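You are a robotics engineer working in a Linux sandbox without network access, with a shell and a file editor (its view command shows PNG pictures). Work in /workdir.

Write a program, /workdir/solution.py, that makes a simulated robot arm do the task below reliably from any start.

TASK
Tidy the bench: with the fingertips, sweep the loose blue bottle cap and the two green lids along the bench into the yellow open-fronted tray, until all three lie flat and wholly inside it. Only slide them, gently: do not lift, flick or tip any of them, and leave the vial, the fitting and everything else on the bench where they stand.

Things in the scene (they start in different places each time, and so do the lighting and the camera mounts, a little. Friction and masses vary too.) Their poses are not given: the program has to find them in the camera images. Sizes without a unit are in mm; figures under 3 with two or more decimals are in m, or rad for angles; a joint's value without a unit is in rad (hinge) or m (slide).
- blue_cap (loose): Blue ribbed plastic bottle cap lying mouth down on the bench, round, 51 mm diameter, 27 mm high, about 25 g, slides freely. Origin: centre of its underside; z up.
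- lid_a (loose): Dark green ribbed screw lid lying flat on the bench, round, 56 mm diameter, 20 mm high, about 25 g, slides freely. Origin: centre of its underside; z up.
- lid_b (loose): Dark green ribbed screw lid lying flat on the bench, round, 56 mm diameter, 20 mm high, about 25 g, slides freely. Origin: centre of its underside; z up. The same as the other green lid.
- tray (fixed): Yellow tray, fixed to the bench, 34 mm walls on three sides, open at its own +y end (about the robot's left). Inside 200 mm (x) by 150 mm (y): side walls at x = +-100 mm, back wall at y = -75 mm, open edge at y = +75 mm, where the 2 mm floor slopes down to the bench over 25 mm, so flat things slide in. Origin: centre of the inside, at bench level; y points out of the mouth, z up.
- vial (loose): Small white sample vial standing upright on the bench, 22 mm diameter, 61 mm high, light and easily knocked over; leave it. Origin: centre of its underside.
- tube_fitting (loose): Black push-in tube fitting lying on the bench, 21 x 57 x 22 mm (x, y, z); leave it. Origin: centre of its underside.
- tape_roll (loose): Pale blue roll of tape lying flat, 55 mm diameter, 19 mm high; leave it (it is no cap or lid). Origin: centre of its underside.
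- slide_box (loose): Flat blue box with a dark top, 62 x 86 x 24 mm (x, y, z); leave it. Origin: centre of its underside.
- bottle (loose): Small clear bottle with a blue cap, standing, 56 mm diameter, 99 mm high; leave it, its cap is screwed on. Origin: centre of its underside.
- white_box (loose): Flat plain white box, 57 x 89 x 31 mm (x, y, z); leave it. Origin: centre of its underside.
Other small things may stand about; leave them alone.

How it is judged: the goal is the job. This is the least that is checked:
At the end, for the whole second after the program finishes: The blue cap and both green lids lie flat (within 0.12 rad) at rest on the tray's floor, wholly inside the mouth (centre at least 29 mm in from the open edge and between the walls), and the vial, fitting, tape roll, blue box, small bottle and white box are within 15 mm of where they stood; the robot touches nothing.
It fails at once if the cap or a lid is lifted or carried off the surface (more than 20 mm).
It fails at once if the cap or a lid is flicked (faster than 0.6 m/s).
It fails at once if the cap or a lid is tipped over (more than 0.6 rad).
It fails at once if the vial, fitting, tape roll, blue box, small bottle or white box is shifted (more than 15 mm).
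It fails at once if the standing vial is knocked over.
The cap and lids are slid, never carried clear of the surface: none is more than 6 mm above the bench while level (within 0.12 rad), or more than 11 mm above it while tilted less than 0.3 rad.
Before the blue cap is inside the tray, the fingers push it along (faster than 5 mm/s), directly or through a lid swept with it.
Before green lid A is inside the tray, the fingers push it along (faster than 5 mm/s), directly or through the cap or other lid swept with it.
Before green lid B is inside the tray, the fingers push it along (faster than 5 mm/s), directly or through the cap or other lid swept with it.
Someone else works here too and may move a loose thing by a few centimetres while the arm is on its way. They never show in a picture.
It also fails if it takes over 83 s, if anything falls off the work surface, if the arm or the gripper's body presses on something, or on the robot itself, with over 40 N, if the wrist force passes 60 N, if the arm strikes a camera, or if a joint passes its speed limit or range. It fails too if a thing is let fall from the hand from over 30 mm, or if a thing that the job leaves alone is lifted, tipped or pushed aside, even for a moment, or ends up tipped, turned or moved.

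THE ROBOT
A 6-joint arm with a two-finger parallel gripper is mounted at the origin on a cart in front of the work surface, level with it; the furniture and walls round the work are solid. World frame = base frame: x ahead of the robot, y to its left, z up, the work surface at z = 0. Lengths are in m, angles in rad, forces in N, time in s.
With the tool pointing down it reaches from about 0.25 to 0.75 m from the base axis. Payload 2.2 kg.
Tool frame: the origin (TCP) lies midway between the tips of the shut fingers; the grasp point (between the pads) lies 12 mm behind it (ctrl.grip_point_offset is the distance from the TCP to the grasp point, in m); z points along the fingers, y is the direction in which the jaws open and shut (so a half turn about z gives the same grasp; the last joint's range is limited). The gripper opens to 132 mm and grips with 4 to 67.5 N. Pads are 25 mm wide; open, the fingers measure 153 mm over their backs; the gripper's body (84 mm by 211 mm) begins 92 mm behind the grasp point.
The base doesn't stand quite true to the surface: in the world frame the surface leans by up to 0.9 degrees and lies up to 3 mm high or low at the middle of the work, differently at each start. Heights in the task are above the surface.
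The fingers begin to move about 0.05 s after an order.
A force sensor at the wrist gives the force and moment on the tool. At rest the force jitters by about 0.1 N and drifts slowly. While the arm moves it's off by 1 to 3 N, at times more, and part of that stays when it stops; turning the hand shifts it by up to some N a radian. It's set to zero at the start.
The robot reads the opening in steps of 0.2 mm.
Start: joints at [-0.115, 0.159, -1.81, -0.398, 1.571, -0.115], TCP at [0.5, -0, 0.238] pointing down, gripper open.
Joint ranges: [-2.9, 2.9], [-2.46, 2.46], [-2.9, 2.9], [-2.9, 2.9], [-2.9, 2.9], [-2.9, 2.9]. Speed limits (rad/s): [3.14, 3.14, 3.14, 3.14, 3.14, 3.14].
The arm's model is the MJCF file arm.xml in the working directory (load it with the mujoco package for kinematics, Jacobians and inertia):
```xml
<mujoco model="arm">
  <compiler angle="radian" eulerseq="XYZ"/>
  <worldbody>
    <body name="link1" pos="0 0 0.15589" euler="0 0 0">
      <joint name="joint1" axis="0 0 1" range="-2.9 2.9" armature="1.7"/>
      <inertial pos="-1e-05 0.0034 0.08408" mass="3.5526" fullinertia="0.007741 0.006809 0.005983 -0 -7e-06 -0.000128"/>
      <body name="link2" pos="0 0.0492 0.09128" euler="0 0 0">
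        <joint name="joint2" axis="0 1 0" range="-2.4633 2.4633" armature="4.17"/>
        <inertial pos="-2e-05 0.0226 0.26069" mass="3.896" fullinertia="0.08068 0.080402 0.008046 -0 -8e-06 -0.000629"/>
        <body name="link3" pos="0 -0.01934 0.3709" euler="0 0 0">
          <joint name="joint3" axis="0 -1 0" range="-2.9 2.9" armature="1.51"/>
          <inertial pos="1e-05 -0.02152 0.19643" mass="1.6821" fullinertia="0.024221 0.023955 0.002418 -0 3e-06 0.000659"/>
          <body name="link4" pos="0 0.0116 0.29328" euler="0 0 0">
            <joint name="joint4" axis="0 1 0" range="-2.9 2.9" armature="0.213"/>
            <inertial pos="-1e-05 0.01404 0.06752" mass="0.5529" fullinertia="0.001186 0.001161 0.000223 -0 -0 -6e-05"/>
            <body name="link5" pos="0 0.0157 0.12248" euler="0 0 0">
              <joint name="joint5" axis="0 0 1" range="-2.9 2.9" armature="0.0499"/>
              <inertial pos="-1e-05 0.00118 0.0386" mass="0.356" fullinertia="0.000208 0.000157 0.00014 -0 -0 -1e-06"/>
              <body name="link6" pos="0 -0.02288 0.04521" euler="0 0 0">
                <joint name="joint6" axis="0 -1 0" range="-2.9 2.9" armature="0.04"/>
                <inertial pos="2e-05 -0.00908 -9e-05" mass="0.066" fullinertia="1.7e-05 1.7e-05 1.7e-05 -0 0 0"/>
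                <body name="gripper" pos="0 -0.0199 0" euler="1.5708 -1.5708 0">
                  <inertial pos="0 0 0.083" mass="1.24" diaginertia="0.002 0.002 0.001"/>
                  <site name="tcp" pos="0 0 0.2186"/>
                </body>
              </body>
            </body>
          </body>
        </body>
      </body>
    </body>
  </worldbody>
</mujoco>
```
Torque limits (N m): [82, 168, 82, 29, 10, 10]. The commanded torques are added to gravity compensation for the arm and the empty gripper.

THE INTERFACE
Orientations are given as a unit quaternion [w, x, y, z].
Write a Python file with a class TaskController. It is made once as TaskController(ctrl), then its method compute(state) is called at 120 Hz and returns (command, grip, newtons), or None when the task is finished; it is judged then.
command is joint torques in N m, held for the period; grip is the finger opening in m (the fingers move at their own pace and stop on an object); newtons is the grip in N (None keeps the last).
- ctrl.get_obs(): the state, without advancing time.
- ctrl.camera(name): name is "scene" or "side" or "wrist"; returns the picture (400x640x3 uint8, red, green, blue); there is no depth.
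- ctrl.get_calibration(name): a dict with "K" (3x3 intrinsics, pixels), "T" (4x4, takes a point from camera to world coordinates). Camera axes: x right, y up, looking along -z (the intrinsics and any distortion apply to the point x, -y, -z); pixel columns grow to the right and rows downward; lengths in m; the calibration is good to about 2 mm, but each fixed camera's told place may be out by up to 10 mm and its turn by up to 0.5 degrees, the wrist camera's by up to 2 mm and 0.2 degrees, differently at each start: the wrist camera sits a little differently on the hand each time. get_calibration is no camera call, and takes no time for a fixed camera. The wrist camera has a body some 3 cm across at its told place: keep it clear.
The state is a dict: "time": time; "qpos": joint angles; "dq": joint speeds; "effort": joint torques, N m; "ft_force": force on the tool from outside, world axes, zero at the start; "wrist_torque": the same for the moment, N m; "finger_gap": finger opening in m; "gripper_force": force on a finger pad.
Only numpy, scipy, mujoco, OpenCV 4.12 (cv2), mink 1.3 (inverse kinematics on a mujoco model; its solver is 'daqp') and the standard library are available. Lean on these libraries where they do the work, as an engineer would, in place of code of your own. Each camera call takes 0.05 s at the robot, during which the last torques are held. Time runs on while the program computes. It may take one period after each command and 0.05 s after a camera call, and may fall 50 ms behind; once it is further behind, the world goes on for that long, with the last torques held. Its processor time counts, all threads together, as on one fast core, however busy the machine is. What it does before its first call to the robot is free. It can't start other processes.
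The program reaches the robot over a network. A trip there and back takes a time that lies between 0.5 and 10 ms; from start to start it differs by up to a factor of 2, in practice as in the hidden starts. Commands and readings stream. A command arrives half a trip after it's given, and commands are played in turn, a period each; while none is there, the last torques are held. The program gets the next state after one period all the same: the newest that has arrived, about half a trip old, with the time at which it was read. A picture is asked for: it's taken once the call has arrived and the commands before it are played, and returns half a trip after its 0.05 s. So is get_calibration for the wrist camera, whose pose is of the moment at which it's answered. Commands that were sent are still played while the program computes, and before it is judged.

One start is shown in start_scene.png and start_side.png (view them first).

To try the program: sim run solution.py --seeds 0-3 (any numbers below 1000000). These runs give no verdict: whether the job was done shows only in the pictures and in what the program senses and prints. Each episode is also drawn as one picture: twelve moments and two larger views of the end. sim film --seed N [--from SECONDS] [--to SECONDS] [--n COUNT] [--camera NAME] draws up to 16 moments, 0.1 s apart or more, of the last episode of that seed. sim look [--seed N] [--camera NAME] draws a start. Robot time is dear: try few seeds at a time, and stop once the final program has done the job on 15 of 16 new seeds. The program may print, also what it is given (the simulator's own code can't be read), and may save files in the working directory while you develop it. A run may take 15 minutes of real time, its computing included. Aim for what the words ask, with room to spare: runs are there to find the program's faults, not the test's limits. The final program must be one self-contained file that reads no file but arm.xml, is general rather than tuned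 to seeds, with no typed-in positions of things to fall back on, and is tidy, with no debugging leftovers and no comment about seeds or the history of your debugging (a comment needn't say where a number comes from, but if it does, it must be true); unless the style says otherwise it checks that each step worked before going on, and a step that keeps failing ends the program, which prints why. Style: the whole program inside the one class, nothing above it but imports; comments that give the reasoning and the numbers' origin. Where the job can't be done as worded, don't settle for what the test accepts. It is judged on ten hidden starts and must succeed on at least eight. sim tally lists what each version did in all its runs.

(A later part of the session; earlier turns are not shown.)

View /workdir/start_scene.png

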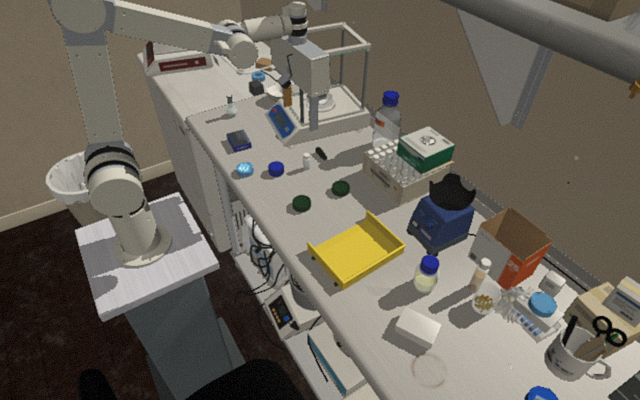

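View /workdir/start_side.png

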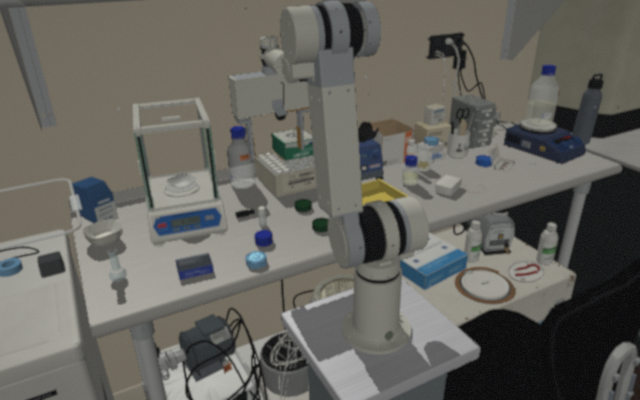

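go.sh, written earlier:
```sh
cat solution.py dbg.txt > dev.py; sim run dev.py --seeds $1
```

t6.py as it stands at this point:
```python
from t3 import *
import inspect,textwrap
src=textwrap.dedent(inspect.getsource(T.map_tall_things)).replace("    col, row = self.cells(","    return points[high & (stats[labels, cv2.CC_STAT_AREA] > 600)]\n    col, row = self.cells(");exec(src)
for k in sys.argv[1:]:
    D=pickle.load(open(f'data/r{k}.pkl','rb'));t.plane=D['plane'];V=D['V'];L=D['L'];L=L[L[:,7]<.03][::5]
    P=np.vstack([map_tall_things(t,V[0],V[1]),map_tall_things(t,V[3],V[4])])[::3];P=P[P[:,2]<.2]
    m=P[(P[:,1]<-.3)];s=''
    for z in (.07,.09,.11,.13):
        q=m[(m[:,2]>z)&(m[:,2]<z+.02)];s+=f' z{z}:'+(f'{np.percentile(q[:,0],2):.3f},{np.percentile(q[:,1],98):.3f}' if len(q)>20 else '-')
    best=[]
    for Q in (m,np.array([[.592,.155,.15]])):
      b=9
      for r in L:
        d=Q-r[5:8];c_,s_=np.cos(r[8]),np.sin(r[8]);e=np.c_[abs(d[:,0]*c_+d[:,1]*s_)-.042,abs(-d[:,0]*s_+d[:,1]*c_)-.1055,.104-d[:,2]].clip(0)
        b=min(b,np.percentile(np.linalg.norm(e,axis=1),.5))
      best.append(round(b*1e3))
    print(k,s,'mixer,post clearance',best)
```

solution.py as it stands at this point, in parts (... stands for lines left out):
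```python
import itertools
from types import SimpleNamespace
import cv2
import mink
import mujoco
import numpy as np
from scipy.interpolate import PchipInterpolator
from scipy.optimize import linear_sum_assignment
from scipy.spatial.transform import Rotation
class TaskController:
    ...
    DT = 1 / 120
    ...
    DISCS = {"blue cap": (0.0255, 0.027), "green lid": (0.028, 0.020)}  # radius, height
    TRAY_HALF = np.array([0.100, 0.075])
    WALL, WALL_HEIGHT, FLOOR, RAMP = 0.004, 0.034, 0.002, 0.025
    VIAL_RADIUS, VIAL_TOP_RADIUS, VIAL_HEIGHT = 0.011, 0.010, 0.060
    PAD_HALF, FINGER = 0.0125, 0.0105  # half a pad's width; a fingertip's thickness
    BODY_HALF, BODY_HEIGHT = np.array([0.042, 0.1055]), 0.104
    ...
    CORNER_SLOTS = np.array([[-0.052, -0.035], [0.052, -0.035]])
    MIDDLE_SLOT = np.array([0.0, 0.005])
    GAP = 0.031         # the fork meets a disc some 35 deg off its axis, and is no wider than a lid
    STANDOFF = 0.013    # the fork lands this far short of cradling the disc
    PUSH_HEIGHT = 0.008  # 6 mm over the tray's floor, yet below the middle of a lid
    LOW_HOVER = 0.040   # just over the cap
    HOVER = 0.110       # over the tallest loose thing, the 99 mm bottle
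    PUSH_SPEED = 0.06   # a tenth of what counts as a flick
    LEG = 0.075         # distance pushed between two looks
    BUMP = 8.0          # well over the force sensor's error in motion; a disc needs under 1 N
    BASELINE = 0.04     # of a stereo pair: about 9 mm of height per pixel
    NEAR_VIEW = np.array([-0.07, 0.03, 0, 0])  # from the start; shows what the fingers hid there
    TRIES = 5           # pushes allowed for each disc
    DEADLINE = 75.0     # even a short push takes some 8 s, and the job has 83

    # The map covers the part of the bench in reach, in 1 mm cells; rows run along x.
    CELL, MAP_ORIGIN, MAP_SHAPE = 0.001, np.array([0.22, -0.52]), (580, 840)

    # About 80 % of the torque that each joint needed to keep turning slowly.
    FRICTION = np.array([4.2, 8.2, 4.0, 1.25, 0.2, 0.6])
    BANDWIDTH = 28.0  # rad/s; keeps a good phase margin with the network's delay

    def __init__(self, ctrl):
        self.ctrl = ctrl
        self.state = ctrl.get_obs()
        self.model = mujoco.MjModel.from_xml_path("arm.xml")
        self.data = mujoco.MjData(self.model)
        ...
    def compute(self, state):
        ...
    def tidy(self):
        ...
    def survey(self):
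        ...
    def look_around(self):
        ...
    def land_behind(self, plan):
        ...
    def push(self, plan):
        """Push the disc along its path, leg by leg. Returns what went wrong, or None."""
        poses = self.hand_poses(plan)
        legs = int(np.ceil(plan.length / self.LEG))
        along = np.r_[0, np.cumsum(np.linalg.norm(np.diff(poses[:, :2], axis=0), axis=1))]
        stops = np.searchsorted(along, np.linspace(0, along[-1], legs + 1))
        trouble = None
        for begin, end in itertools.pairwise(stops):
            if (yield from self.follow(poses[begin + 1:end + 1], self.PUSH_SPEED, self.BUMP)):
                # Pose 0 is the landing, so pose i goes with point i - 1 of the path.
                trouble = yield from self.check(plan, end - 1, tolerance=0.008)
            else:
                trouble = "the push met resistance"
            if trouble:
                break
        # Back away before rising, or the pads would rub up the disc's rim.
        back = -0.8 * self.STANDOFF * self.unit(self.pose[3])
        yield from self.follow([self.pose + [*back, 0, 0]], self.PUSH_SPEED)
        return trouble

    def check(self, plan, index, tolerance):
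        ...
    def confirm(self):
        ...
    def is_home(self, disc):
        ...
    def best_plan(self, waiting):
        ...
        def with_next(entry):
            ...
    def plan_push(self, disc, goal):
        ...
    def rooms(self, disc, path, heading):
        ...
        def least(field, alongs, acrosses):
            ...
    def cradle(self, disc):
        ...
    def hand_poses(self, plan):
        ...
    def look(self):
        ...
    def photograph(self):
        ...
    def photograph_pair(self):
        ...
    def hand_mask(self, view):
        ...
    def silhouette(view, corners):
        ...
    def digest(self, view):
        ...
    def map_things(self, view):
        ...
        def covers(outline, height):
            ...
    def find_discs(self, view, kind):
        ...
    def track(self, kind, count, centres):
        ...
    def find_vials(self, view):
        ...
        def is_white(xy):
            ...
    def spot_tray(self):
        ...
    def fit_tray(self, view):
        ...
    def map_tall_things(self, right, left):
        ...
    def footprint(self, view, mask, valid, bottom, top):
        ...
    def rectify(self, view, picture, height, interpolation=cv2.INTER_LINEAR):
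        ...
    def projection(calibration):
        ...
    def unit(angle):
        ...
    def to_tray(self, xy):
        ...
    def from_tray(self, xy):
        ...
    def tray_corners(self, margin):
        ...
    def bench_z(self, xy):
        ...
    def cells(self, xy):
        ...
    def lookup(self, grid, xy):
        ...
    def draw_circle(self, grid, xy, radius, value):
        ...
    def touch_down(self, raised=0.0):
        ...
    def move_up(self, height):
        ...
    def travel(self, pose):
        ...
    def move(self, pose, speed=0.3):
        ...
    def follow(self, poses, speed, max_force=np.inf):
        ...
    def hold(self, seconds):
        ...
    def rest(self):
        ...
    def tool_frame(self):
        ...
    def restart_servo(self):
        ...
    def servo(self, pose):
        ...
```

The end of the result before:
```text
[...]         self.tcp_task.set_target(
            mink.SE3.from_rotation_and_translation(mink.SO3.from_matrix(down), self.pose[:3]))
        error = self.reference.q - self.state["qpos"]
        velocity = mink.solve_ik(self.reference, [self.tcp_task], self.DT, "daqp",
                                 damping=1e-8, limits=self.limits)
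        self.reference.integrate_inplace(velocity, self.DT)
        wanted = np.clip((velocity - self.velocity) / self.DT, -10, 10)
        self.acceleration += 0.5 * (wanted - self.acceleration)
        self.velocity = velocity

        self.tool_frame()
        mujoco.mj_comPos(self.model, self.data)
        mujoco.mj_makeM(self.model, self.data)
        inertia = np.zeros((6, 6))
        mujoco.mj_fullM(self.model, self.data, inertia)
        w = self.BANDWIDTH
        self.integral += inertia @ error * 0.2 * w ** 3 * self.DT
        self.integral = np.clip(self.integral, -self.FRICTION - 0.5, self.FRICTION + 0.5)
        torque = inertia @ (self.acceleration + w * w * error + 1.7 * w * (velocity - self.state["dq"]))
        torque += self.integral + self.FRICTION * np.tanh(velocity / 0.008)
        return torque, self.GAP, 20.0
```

```bash
cd /workdir; python - <<'E'
import pickle,numpy as np
for k in range(2,12):
    D=pickle.load(open(f'data/r{k}.pkl','rb'));L=D['L'];F=L[:,9:12]
    v=np.gradient(L[:,1:4],axis=0)*120;h=np.linalg.norm(v[:,:2],axis=1);z=L[:,3]-L[:,1:3]@D['plane'][:2]-D['plane'][2]
    m=(h>.005)&(z>.005)&(z<.012);print(k,'max |F| at push height',np.linalg.norm(F[m],axis=1).max().round(1),'height of the big ones (mm)',(z[np.linalg.norm(F,axis=1)>4.5].max()*1e3).round(1))
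E
sed -n 290,482p solution.py; awk 'length>110' solution.py
```

```text
2 max |F| at push height 2.2 height of the big ones (mm) 237.7
3 max |F| at push height 1.5 height of the big ones (mm) 239.1
4 max |F| at push height 1.9 height of the big ones (mm) 236.9
5 max |F| at push height 2.1 height of the big ones (mm) 234.9
6 max |F| at push height 1.9 height of the big ones (mm) 236.8
7 max |F| at push height 1.9 height of the big ones (mm) 234.8
8 max |F| at push height 1.7 height of the big ones (mm) 234.5
9 max |F| at push height 2.8 height of the big ones (mm) 238.0
10 max |F| at push height 1.8 height of the big ones (mm) 235.3
11 max |F| at push height 2.2 height of the big ones (mm) 238.9
                cost += 0.5 * (np.abs(heading[:, 0] - bump[3]) < 0.3)
        best = np.argmin(np.where(allowed, cost, np.inf))
        return SimpleNamespace(disc=disc, path=path[best], heading=heading[best],
                               room=rooms.low[:, :, best], length=length[best], cost=cost[best])

    def rooms(self, disc, path, heading):
        """The free space along paths.

        `low` is indexed by [disc or fingers, bystanders or walls and discs, path, point];
        `body` is the room between the gripper's body and tall things, by [path, point].
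        """
        bystanders, others = np.uint8(self.things), np.zeros(self.MAP_SHAPE, np.uint8)
        for vial in self.vials:  # the fingers thicken by a few mm up to its height
            self.draw_circle(bystanders, vial, self.VIAL_RADIUS + 0.005, 1)
        for other in self.discs:
            if other is not disc:
                self.draw_circle(others, other.xy, other.radius, 1)
        walls = self.cells(self.tray_corners(self.WALL / 2))
        cv2.polylines(others, [walls], False, 1, round(self.WALL / self.CELL))
        *lows, high = (cv2.distanceTransform(np.uint8(grid == 0), cv2.DIST_L2, 5) * self.CELL
                       for grid in (bystanders, others, self.tall))

        ahead = self.unit(heading)
        aside = self.unit(heading + np.pi / 2)
        tcp = path - self.cradle(disc) * ahead

        def least(field, alongs, acrosses):
            return np.min([self.lookup(field, tcp + a * ahead + b * aside)
                           for a in alongs for b in acrosses], axis=0)

        inner, outer = self.GAP / 2, self.GAP / 2 + self.FINGER + 0.002
        for_disc = [self.lookup(low, path) - disc.radius for low in lows]
        for_fingers = [least(low, (self.PAD_HALF, -0.006, -self.PAD_HALF - self.STANDOFF),
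                             (-outer, -inner, inner, outer)) for low in lows]
        # The body is drawn out behind by the standoff and by the fittings on its back.
        depth, width = self.BODY_HALF
        body = least(high, (depth, 0, -depth - 0.02), np.array([-1, -0.5, 0, 0.5, 1]) * width)
        return SimpleNamespace(low=np.array([for_disc, for_fingers]), body=body)

    def cradle(self, disc):
        """How far a cradled disc's centre is ahead of the TCP.

        In pictures it sits 3 mm deeper than two sharp pad edges would hold it.
        """
        return self.PAD_HALF - 0.003 + np.sqrt(disc.radius ** 2 - (self.GAP / 2) ** 2)

    def hand_poses(self, plan):
        """The landing pose, then one pose for each point of the disc's path."""
        xy = plan.path - self.cradle(plan.disc) * self.unit(plan.heading)
        xy = np.vstack([xy[0] - self.STANDOFF * self.unit(plan.heading[0]), xy])
        heading = np.r_[plan.heading[0], plan.heading]
        return np.column_stack([xy, self.bench_z(xy) + self.PUSH_HEIGHT, heading])

    # ------------------------------------------------------------------- seeing

    def look(self):
        """Update the map from a new picture. Returns the discs seen in it."""
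        return self.digest((yield from self.photograph()))

    def photograph(self):
        """Take a wrist picture at rest and sort its pixels by colour."""
        yield from self.rest()
        calibration = self.ctrl.get_calibration("wrist")
        image = self.ctrl.camera("wrist")
        view = SimpleNamespace(image=image, K=np.array(calibration["K"]),
                               T=np.array(calibration["T"]), P=self.projection(calibration))
        view.height = self.pose[2] - self.bench_z(self.pose[:2])
        view.clear = ~self.hand_mask(view)

        # Colours are taken relative to the pale bench, which cancels the light's tint.
        smooth = cv2.GaussianBlur(image, (0, 0), 0.8)
        hsv = cv2.cvtColor(smooth, cv2.COLOR_RGB2HSV)
        pale = (cv2.inRange(hsv, (0, 0, 80), (180, 90, 255)) > 0) & view.clear
        if pale.sum() < 5000:
            raise RuntimeError("the wrist camera does not see the bench")
        bench = np.percentile(smooth[pale][::16], 75, axis=0)
        balanced = cv2.transform(smooth, np.diag(bench.min() / bench))
        hsv = cv2.cvtColor(balanced, cv2.COLOR_RGB2HSV)
        # Glare pales a lid, and in the tray it turns olive: hue 34, to the shaded tray's 26.
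        green = (cv2.inRange(hsv, (43, 28, 6), (92, 255, 255))
                 | cv2.inRange(hsv, (30, 60, 6), (43, 255, 0.7 * bench.min())))
        view.colour = {
            "green lid": green > 0,
            "blue cap": cv2.inRange(hsv, (109, 50, 20), (140, 255, 255)) > 0,  # the tape's hue is less
            "tray": cv2.inRange(hsv, (15, 120, 40), (40, 255, 255)) > 0}
        # A thing is coloured or dark. Shadows stay grey and kept 39 % of the light or more,
        # but glare lifted the black fitting to 35 %. So dim grey settles nothing, least of
        # all from low down, where the hand's own shadow is deepest.
        light = hsv[..., 2] / bench.min()
        view.thing = (hsv[..., 1] > 38) | (light < (0.38 if view.height > 0.2 else 0.25))
        view.doubtful = ~view.thing & (light < 0.45)
        view.whitish = (hsv[..., 1] < 70) & (light > 0.38) & view.clear
        return view

    def photograph_pair(self):
        """A right, then a left picture; a sideways shift of the hand keeps their rows aligned."""
        right = yield from self.photograph()
        shift = self.BASELINE * self.unit(self.pose[3] + np.pi / 2)
        yield from self.travel(self.pose + [*shift, 0, 0])
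        return right, (yield from self.photograph())

    def hand_mask(self, view):
        """The pixels hidden by the fingers and the gripper's body, generously."""
        tcp, rotation = self.tool_frame()
        inner = self.state["finger_gap"] / 2 - 0.003
        root = -self.BODY_HEIGHT
        parts = [[(x, y, root) for x in (-0.042, 0.019) for y in (-0.11, 0.11)]]
        for side in (-1, 1):
            parts.append([(x, side * y, z) for z, half, thick in ((0.002, 0.014, 0.016), (root, 0.014, 0.021))
                          for x in (-half, half) for y in (inner, inner + thick)])
        return np.any([self.silhouette(view, tcp + np.array(part) @ rotation.T) for part in parts], axis=0)

    @staticmethod
    def silhouette(view, corners):
        """The pixels covered by the convex solid with these corners."""
        pixels = corners @ view.P[:, :3].T + view.P[:, 3]
        hull = cv2.convexHull(np.int32(pixels[:, :2] / pixels[:, 2:].clip(0.01)))
        return cv2.fillConvexPoly(np.zeros(view.image.shape[:2], np.uint8), hull, 1) > 0

    def digest(self, view):
        """Enter a picture in the map; what it shows replaces what was known."""
        seen = [disc for kind, count in (("blue cap", 1), ("green lid", 2))
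                for disc in self.track(kind, count, self.find_discs(view, kind))]
        # From low down, things off to the side are seen too obliquely to be placed well.
        if view.height > 0.8 * self.LOW_HOVER:
            self.map_things(view)
        if view.height > 0.8 * self.HOVER:
            self.find_vials(view)
        return seen

    def map_things(self, view):
        """Mark whatever is coloured or dark, but for the tray and discs, whose shapes are known."""
        def covers(outline, height):
            return self.silhouette(view, np.vstack([np.c_[outline, self.bench_z(outline) + z]
                                                    for z in (0, height)]))

        known = covers(self.tray_corners(2 * self.WALL), self.WALL_HEIGHT)
        for disc in self.discs:
            rim = disc.xy + (disc.radius + 0.010) * self.unit(np.linspace(0, 2 * np.pi, 16))
            colour = cv2.dilate(np.uint8(view.colour[disc.kind]), np.ones((5, 5), np.uint8)) > 0
            known |= covers(rim, self.DISCS[disc.kind][1]) & colour
        evidence = self.footprint(view, view.thing & ~known, view.clear & ~view.doubtful, 0.004, 0.016)
        things = np.uint8(np.where(evidence == 0, self.things, evidence > 0))
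        for disc in self.discs:
            self.draw_circle(things, disc.xy, disc.radius + 0.002, 0)
        self.things = cv2.morphologyEx(things, cv2.MORPH_OPEN, np.ones((5, 5), np.uint8)) > 0

    def find_discs(self, view, kind):
        """Centres of round patches of this kind's colour and size, the best first."""
        radius, height = self.DISCS[kind]
        evidence = self.footprint(view, view.colour[kind], view.clear, 0.001, height - 0.001)
        half = round(radius / self.CELL) + 6
        r = np.hypot(*np.mgrid[-half:half + 1, -half:half + 1]) * self.CELL
        inside, ring = r <= radius, (r > radius + 0.002) & (r < radius + 0.006)
        template = np.float32(inside) - np.float32(~inside & (r < radius + 0.006))
        evidence = np.pad(evidence, half)
        blobs = cv2.connectedComponentsWithStats(np.uint8(evidence > 0))[2][1:]
        hits = []
        for col, row, width, depth, _ in blobs[blobs[:, 4] > 0.5 * inside.sum()]:
            patch = np.float32(evidence[row - half:row + depth + half, col - half:col + width + half])
            score = cv2.matchTemplate(patch, template, cv2.TM_CCORR) / inside.sum()
            for _ in range(2):  # two lids that touch make one blob
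                _, best, _, (j, i) = cv2.minMaxLoc(score)
                window = patch[i:i + 2 * half + 1, j:j + 2 * half + 1]
                xy = self.MAP_ORIGIN + self.CELL * np.array([row + i - half, col + j - half])
                # The bottle's blue cap and a blue mixer stand behind and beside the tray.
                x, y = self.to_tray(xy)
                in_play = y > (-self.TRAY_HALF[1] if abs(x) < self.TRAY_HALF[0] else 0.04)
                if (np.mean(window[inside] > 0) > 0.65 and np.mean(window[inside] < 0) < 0.2
                        and np.mean(window[ring] > 0) < 0.2 and np.mean(window[ring] < 0) > 0.45
                        and in_play and np.linalg.norm(xy) < 0.72):
                    hits.append((best, xy))
                cv2.circle(score, (j, i), round(1.7 * radius / self.CELL), -1, -1)
        return [xy for _, xy in sorted(hits, key=lambda hit: -hit[0])]

    def track(self, kind, count, centres):
        """Match centres to the known discs of a kind, and enter those that are new."""
        known = [disc for disc in self.discs if disc.kind == kind]
        distance = np.array([[np.linalg.norm(xy - disc.xy) for disc in known] for xy in centres])
        distance = distance.reshape(len(centres), len(known))
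        # Between two looks a disc goes one leg of a push at most, or is moved a few centimetres.
        radius = self.DISCS[kind][0]
        farthest = 2 * self.LEG if len(known) == count else 2 * radius
        matches = dict(zip(*linear_sum_assignment(np.minimum(distance, farthest) ** 2)))
        seen = []
        for i, xy in enumerate(centres):
            if i in matches and distance[i, matches[i]] < farthest:
                disc = known[matches[i]]
                disc.xy = xy
            elif len(known) < count:
                disc = SimpleNamespace(kind=kind, radius=radius, xy=xy, tries=0)
                self.discs.append(disc)
                known.append(disc)
        in_view = cv2.erode(white, np.ones((11, 11), np.uint8)) & cv2.erode(clear, np.ones((27, 27), np.uint8))
```

```bash
cd /workdir; python - <<'E'
s=open('solution.py').read()
def rep(a,b):
    global s
    assert s.count(a)==1,(a,s.count(a)); s=s.replace(a,b)
rep('''                # Pose 0 is the landing, so pose i goes with point i - 1 of the path.
''','''                # Pose 0 is the landing, so pose i goes with point i - 1 of the path.
                # Expecting the disc there keeps the two lids from being mixed up.
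                plan.disc.xy = plan.path[end - 1]
''')
rep("# rad/s; keeps a good phase margin with the network's delay","# rad/s; low enough for up to 10 ms of network delay")
rep("        in_view = cv2.erode(white, np.ones((11, 11), np.uint8)) & cv2.erode(clear, np.ones((27, 27), np.uint8))",
"        in_view = (cv2.erode(white, np.ones((11, 11), np.uint8))     # its middle is pale\n                   & cv2.erode(clear, np.ones((27, 27), np.uint8)))  # and its whole rim shows")
rep('''        for side in (-1, 1):
            parts.append([(x, side * y, z) for z, half, thick in ((0.002, 0.014, 0.016), (root, 0.014, 0.021))
                          for x in (-half, half) for y in (inner, inner + thick)])''','''        for side in (-1, 1):
            parts.append([(x, side * y, z) for z, thick in ((0.002, 0.016), (root, 0.021))
                          for x in (-0.014, 0.014) for y in (inner, inner + thick)])''')
rep("        # Between two looks a disc goes one leg of a push at most, or is moved a few centimetres.","        # A disc may have slipped a leg behind, or been moved a few centimetres, but no more.")
open('solution.py','w').write(s)
E
sim run solution.py --seeds 100-103
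```

```text
seed 100: ran (56.89 s, 0.72 s of it while the program computed)
  peaks (forces smoothed over 0.04 s; joint_speed as a share of its limit): {'wrist_N': 11.71, 'joint_speed': 0.4}
  printed:
    Done. Centres in the tray's frame (mm): blue cap [ 53. -35.] green lid [-52. -34.] green lid [0. 6.]
seed 101: ran (58.1 s, 0.81 s of it while the program computed)
  peaks (forces smoothed over 0.04 s; joint_speed as a share of its limit): {'wrist_N': 7.87, 'joint_speed': 0.45}
  printed:
    Done. Centres in the tray's frame (mm): blue cap [-0.  5.] green lid [ 53. -34.] green lid [-52. -34.]
seed 102: ran (56.56 s, 0.78 s of it while the program computed)
  peaks (forces smoothed over 0.04 s; joint_speed as a share of its limit): {'wrist_N': 11.21, 'joint_speed': 0.33}; upsets: ['blue_cap was moved 26 mm at 10.3 s']
  printed:
    Done. Centres in the tray's frame (mm): blue cap [ 51. -37.] green lid [-53. -36.] green lid [0. 3.]
seed 103: ran (60.33 s, 1.12 s of it while the program computed)
  peaks (forces smoothed over 0.04 s; joint_speed as a share of its limit): {'wrist_N': 11.35, 'joint_speed': 0.41}; upsets: ['blue_cap was moved 18 mm at 2.6 s']
  printed:
    blue cap, try 1: it is 15 mm from where it was expected
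    Done. Centres in the tray's frame (mm): blue cap [ 50. -35.] green lid [-54. -35.] green lid [-1.  6.]
seed 100 drawn, picture: /workdir/pics/film_18_100.png
seed 101 drawn, picture: /workdir/pics/film_18_101.png
seed 102 drawn, picture: /workdir/pics/film_18_102.png
seed 103 drawn, picture: /workdir/pics/film_18_103.png
4 run
```

```bash
cd /workdir; sim run solution.py --seeds 104-109 | grep -v drawn
```

```text
seed 104: ran (58.32 s, 0.78 s of it while the program computed)
  peaks (forces smoothed over 0.04 s; joint_speed as a share of its limit): {'wrist_N': 12.96, 'joint_speed': 0.41}
  printed:
    Done. Centres in the tray's frame (mm): blue cap [ 52. -36.] green lid [-52. -35.] green lid [0. 6.]
seed 105: ran (56.03 s, 0.75 s of it while the program computed)
  peaks (forces smoothed over 0.04 s; joint_speed as a share of its limit): {'wrist_N': 10.87, 'joint_speed': 0.52}; upsets: ['blue_cap was moved 29 mm at 10.1 s']
  printed:
    blue cap, try 1: it is 28 mm from where it was expected
    Done. Centres in the tray's frame (mm): blue cap [-1.  2.] green lid [ 51. -36.] green lid [-54. -36.]
seed 106: ran (58.21 s, 0.64 s of it while the program computed)
  peaks (forces smoothed over 0.04 s; joint_speed as a share of its limit): {'wrist_N': 10.65, 'joint_speed': 0.39}
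  printed:
    green lid, try 1: it is not in sight
    Done. Centres in the tray's frame (mm): blue cap [ 54. -36.] green lid [-52. -36.] green lid [0. 5.]
seed 107: ran (56.05 s, 0.75 s of it while the program computed)
  peaks (forces smoothed over 0.04 s; joint_speed as a share of its limit): {'wrist_N': 11.39, 'joint_speed': 0.29}
  printed:
    Done. Centres in the tray's frame (mm): blue cap [-54. -36.] green lid [ 53. -36.] green lid [0. 4.]
seed 108: ran (55.57 s, 0.93 s of it while the program computed)
  peaks (forces smoothed over 0.04 s; joint_speed as a share of its limit): {'wrist_N': 9.15, 'joint_speed': 0.29}; upsets: ['blue_cap was moved 27 mm at 2.5 s']
  printed:
    blue cap, try 1: it is 24 mm from where it was expected
    Done. Centres in the tray's frame (mm): blue cap [-52. -36.] green lid [ 53. -34.] green lid [0. 6.]
seed 109: ran (54.98 s, 0.85 s of it while the program computed)
  peaks (forces smoothed over 0.04 s; joint_speed as a share of its limit): {'wrist_N': 9.52, 'joint_speed': 0.29}
  printed:
    Done. Centres in the tray's frame (mm): blue cap [-56. -38.] green lid [ 50. -36.] green lid [-3.  4.]
6 run
```

```bash
cd /workdir; sim run solution.py --seeds 110-115 | grep -v drawn; sim film --seed 106 --from 9 --to 56 --n 16 --camera wrist; cp $(ls -t pics/part*106* | head -1) w.png
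```

View /workdir/w.png

```text
seed 110: ran (58.59 s, 0.63 s of it while the program computed)
  peaks (forces smoothed over 0.04 s; joint_speed as a share of its limit): {'wrist_N': 10.3, 'joint_speed': 0.49}
  printed:
    Done. Centres in the tray's frame (mm): blue cap [ 53. -36.] green lid [-52. -35.] green lid [1. 6.]
seed 111: ran (57.79 s, 0.72 s of it while the program computed)
  peaks (forces smoothed over 0.04 s; joint_speed as a share of its limit): {'wrist_N': 10.33, 'joint_speed': 0.33}
  printed:
    Done. Centres in the tray's frame (mm): blue cap [0. 4.] green lid [-53. -35.] green lid [ 52. -35.]
seed 112: ran (57.45 s, 0.73 s of it while the program computed)
  peaks (forces smoothed over 0.04 s; joint_speed as a share of its limit): {'wrist_N': 8.26, 'joint_speed': 0.39}
  printed:
    Done. Centres in the tray's frame (mm): blue cap [ 51. -36.] green lid [-1.  5.] green lid [-53. -35.]
seed 113: ran (58.94 s, 0.78 s of it while the program computed)
  peaks (forces smoothed over 0.04 s; joint_speed as a share of its limit): {'wrist_N': 10.52, 'joint_speed': 0.29}
  printed:
    Done. Centres in the tray's frame (mm): blue cap [-0.  2.] green lid [-54. -37.] green lid [ 51. -37.]
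seed 114: ran (59.75 s, 0.74 s of it while the program computed)
  peaks (forces smoothed over 0.04 s; joint_speed as a share of its limit): {'wrist_N': 11.82, 'joint_speed': 0.32}
  printed:
    Done. Centres in the tray's frame (mm): blue cap [ 53. -37.] green lid [0. 5.] green lid [-51. -36.]
seed 115: ran (55.14 s, 0.74 s of it while the program computed)
  peaks (forces smoothed over 0.04 s; joint_speed as a share of its limit): {'wrist_N': 11.86, 'joint_speed': 0.29}
  printed:
    Done. Centres in the tray's frame (mm): blue cap [0. 1.] green lid [ 53. -38.] green lid [-52. -37.]
6 run
picture: /workdir/pics/part_1_106.png
```

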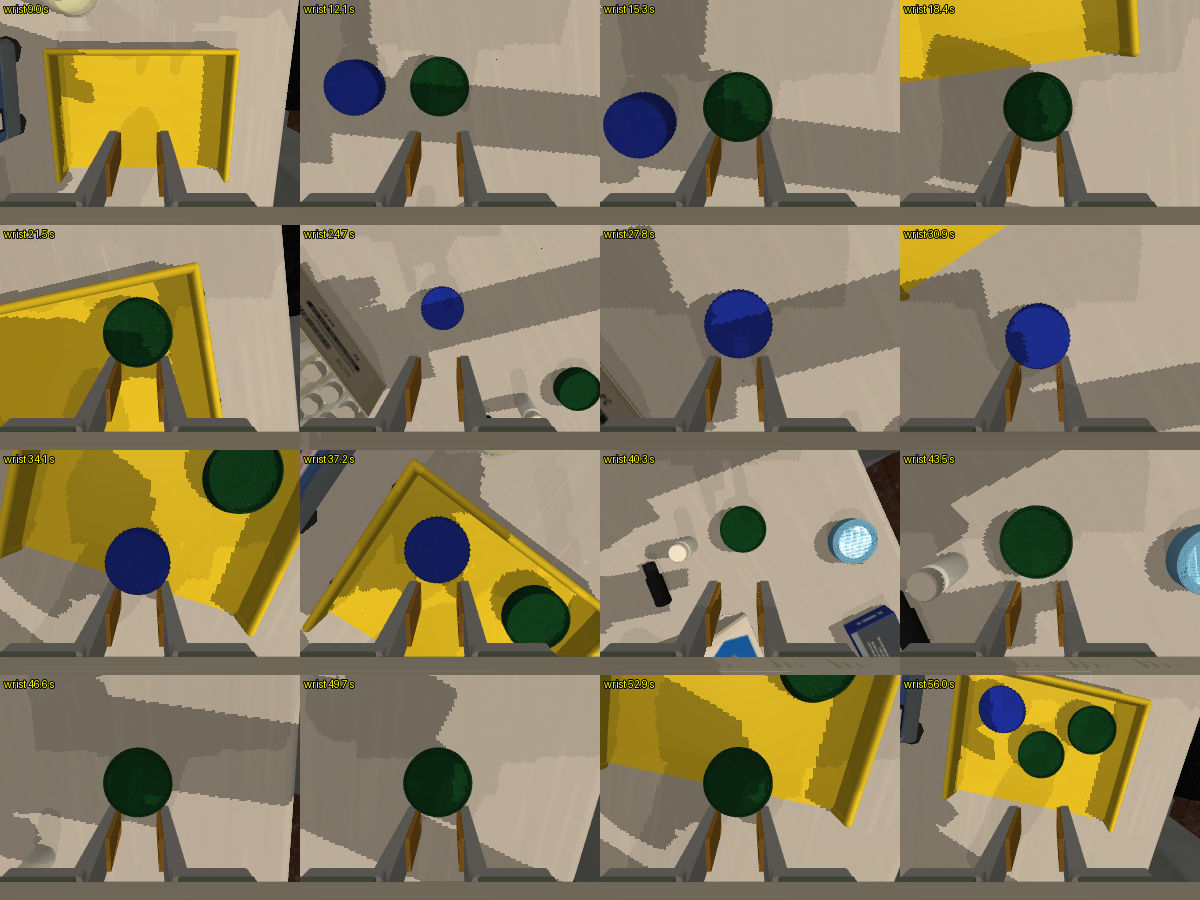

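```bash
cd /workdir; python - <<'E'
import cv2,numpy as np,glob,os,subprocess
A=[];B=[]
for s in range(100,116):
    f=max(glob.glob(f'pics/film_*_{s}.png'),key=os.path.getmtime);im=cv2.imread(f)
    a=cv2.resize(im[675:,:600],(400,300),interpolation=cv2.INTER_AREA);cv2.putText(a,str(s),(5,290),0,.8,(255,255,255),2);A.append(a)
    p=subprocess.run(f'sim film --seed {s} --from 0 --to 0 --n 1 --camera side',shell=True,capture_output=True,text=True).stdout.split()[-1]
    st=cv2.imread(p)
    if s==100:print(st.shape,im.shape)
    B.append((st,im[675:,600:]))
cv2.imwrite('m.png',np.vstack([np.hstack(A[i:i+4]) for i in range(0,16,4)]))
O=[]
for st,en in B:
    if st.shape[1]>=1200: st=st[:225,:300]
    st=cv2.resize(st,(600,450),interpolation=cv2.INTER_CUBIC)
    g=[cv2.GaussianBlur(cv2.cvtColor(x,6),(0,0),.7)[190:340,90:510] for x in (st,en)]
    O.append(cv2.resize(np.dstack([g[1],g[1],g[0]]),None,fx=1.5,fy=1.5,interpolation=cv2.INTER_CUBIC))
O+= [O[0]*0]*2
cv2.imwrite('w.png',np.vstack([np.hstack(O[i:i+3]) for i in range(0,18,3)]))
E
sim tally; head -14 solution.py; grep -n "seed\|debug\|open(" solution.py
```

View /workdir/m.png

View /workdir/w.png

```text
(450, 1200, 3) (1125, 1200, 3)
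version 1, probe.py: 1 runs, on seeds 1; peak wrist force 0 N, highest fall 0 mm, largest shift of a thing to be left alone 0 mm
version 2, probe.py: 1 runs, on seeds 1; peak wrist force 1 N, highest fall 0 mm, largest shift of a thing to be left alone 0 mm
version 3, dev.py: 1 runs, on seeds 1; peak wrist force 11 N, highest fall 0 mm, largest shift of a thing to be left alone 0 mm
version 4, dev.py: 3 runs, on seeds 1-3; peak wrist force 10 N, highest fall 0 mm, largest shift of a thing to be left alone 0 mm
version 5, dev.py: 4 runs, on seeds 4-7; peak wrist force 14 N, highest fall 0 mm, largest shift of a thing to be left alone 0 mm
version 6, dev.py: 4 runs, on seeds 7-10; peak wrist force 13 N, highest fall 0 mm, largest shift of a thing to be left alone 0 mm
version 7, solution.py as it stands: 16 runs, on seeds 100-115; peak wrist force 13 N, highest fall 0 mm, largest shift of a thing to be left alone 0 mm
import itertools
from types import SimpleNamespace

import cv2
import mink
import mujoco
import numpy as np
from scipy.interpolate import PchipInterpolator
from scipy.optimize import linear_sum_assignment
from scipy.spatial.transform import Rotation


class TaskController:
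    """Sweeps the cap and the two lids (the "discs") into the tray, one by one.
```

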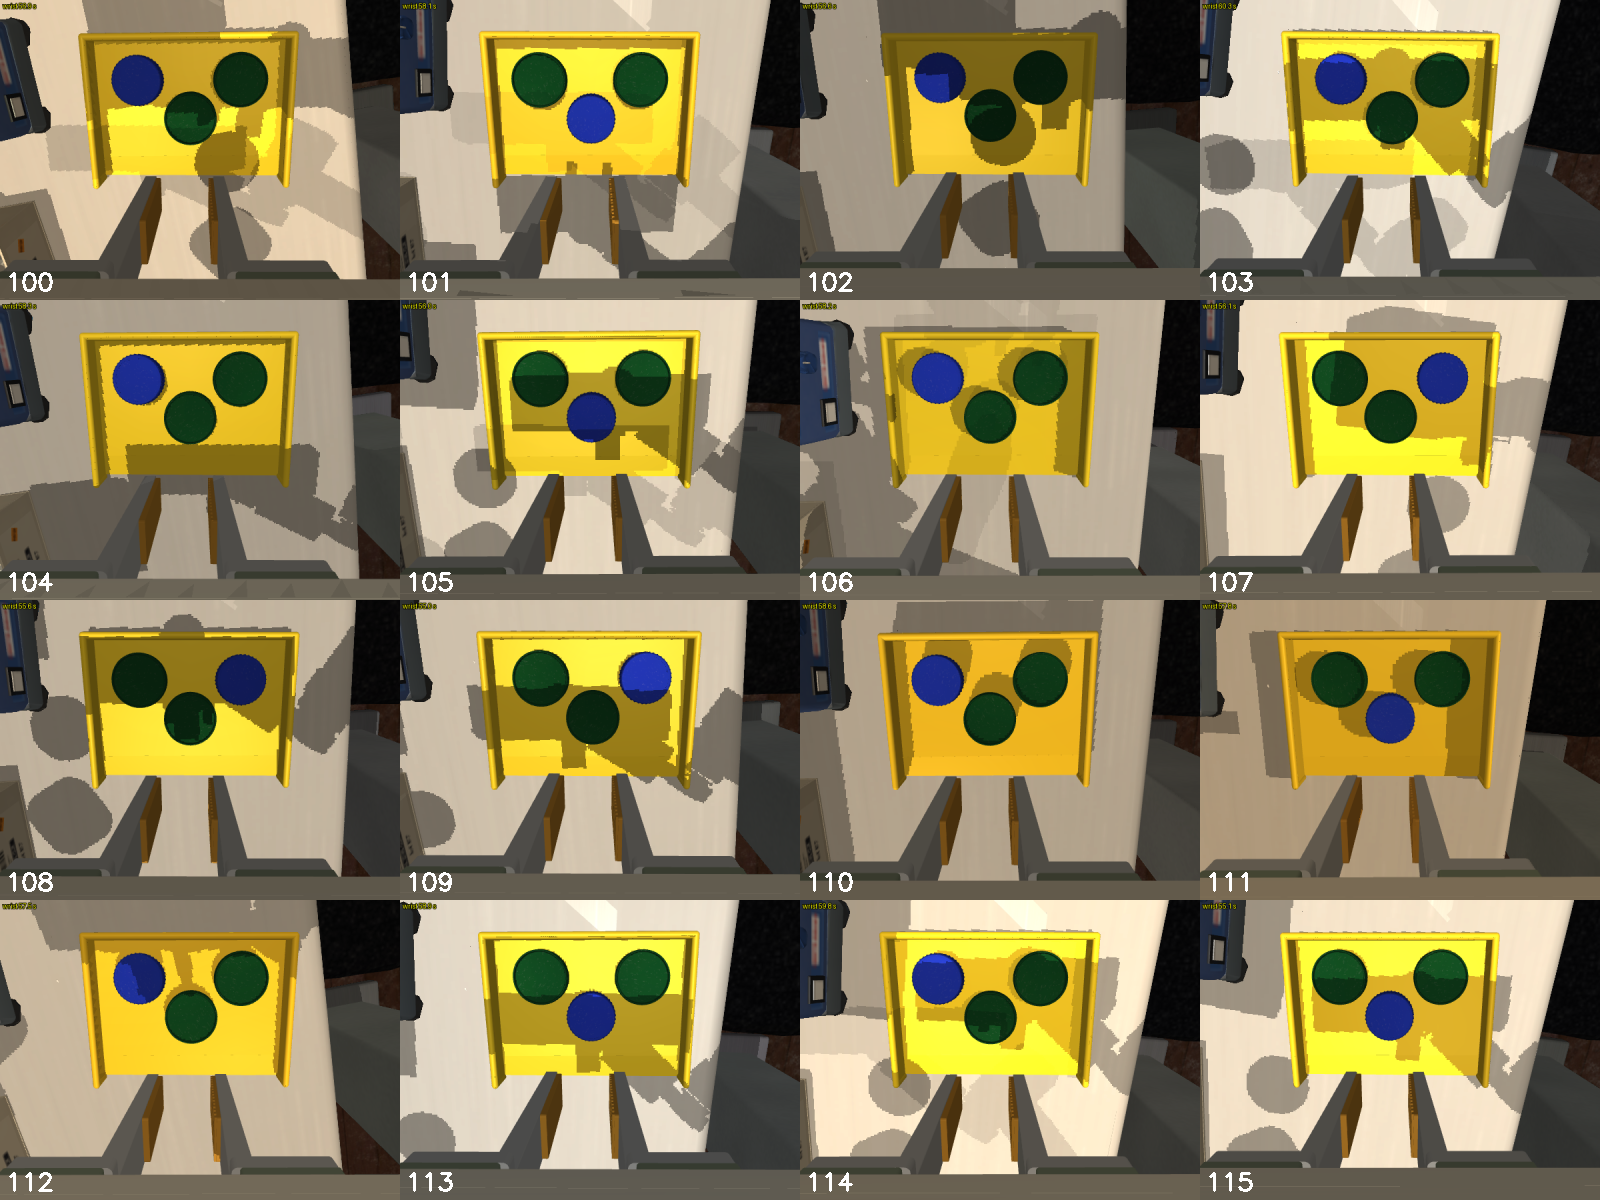

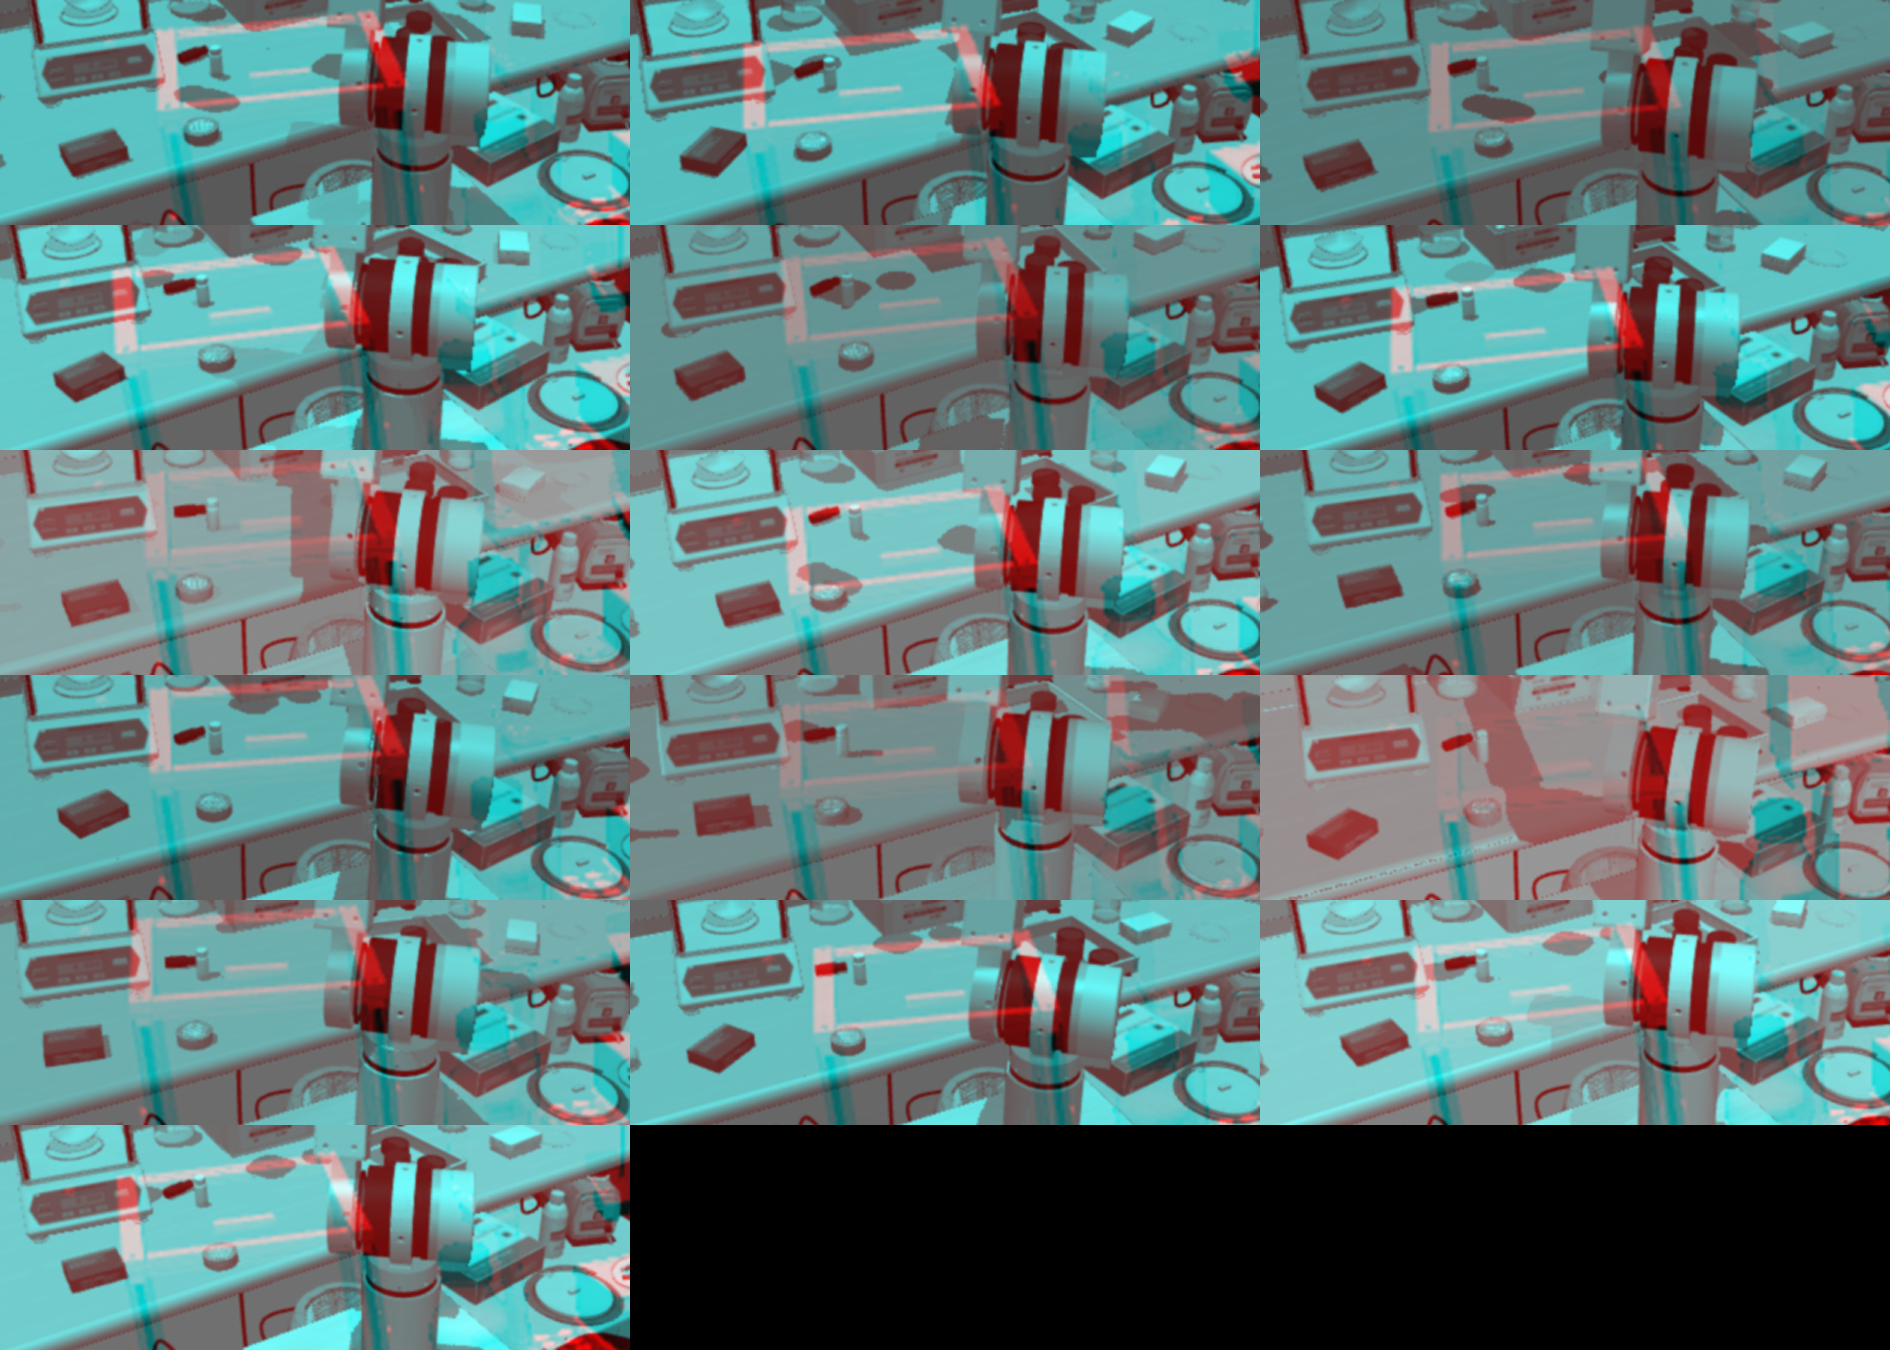

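```bash
cd /workdir; rm -rf data __pycache__ probe.py dev.py dbg.txt go.sh g.py g2.py per.py off.py sh.py v.py t.py t[2-6].py m.png m[0-9].png map*.png w.png; ls; sim tally | tail -1
```

```text
arm.xml
pics
solution.py
start_scene.png
start_side.png
version 7, solution.py as it stands: 16 runs, on seeds 100-115; peak wrist force 13 N, highest fall 0 mm, largest shift of a thing to be left alone 0 mm
```

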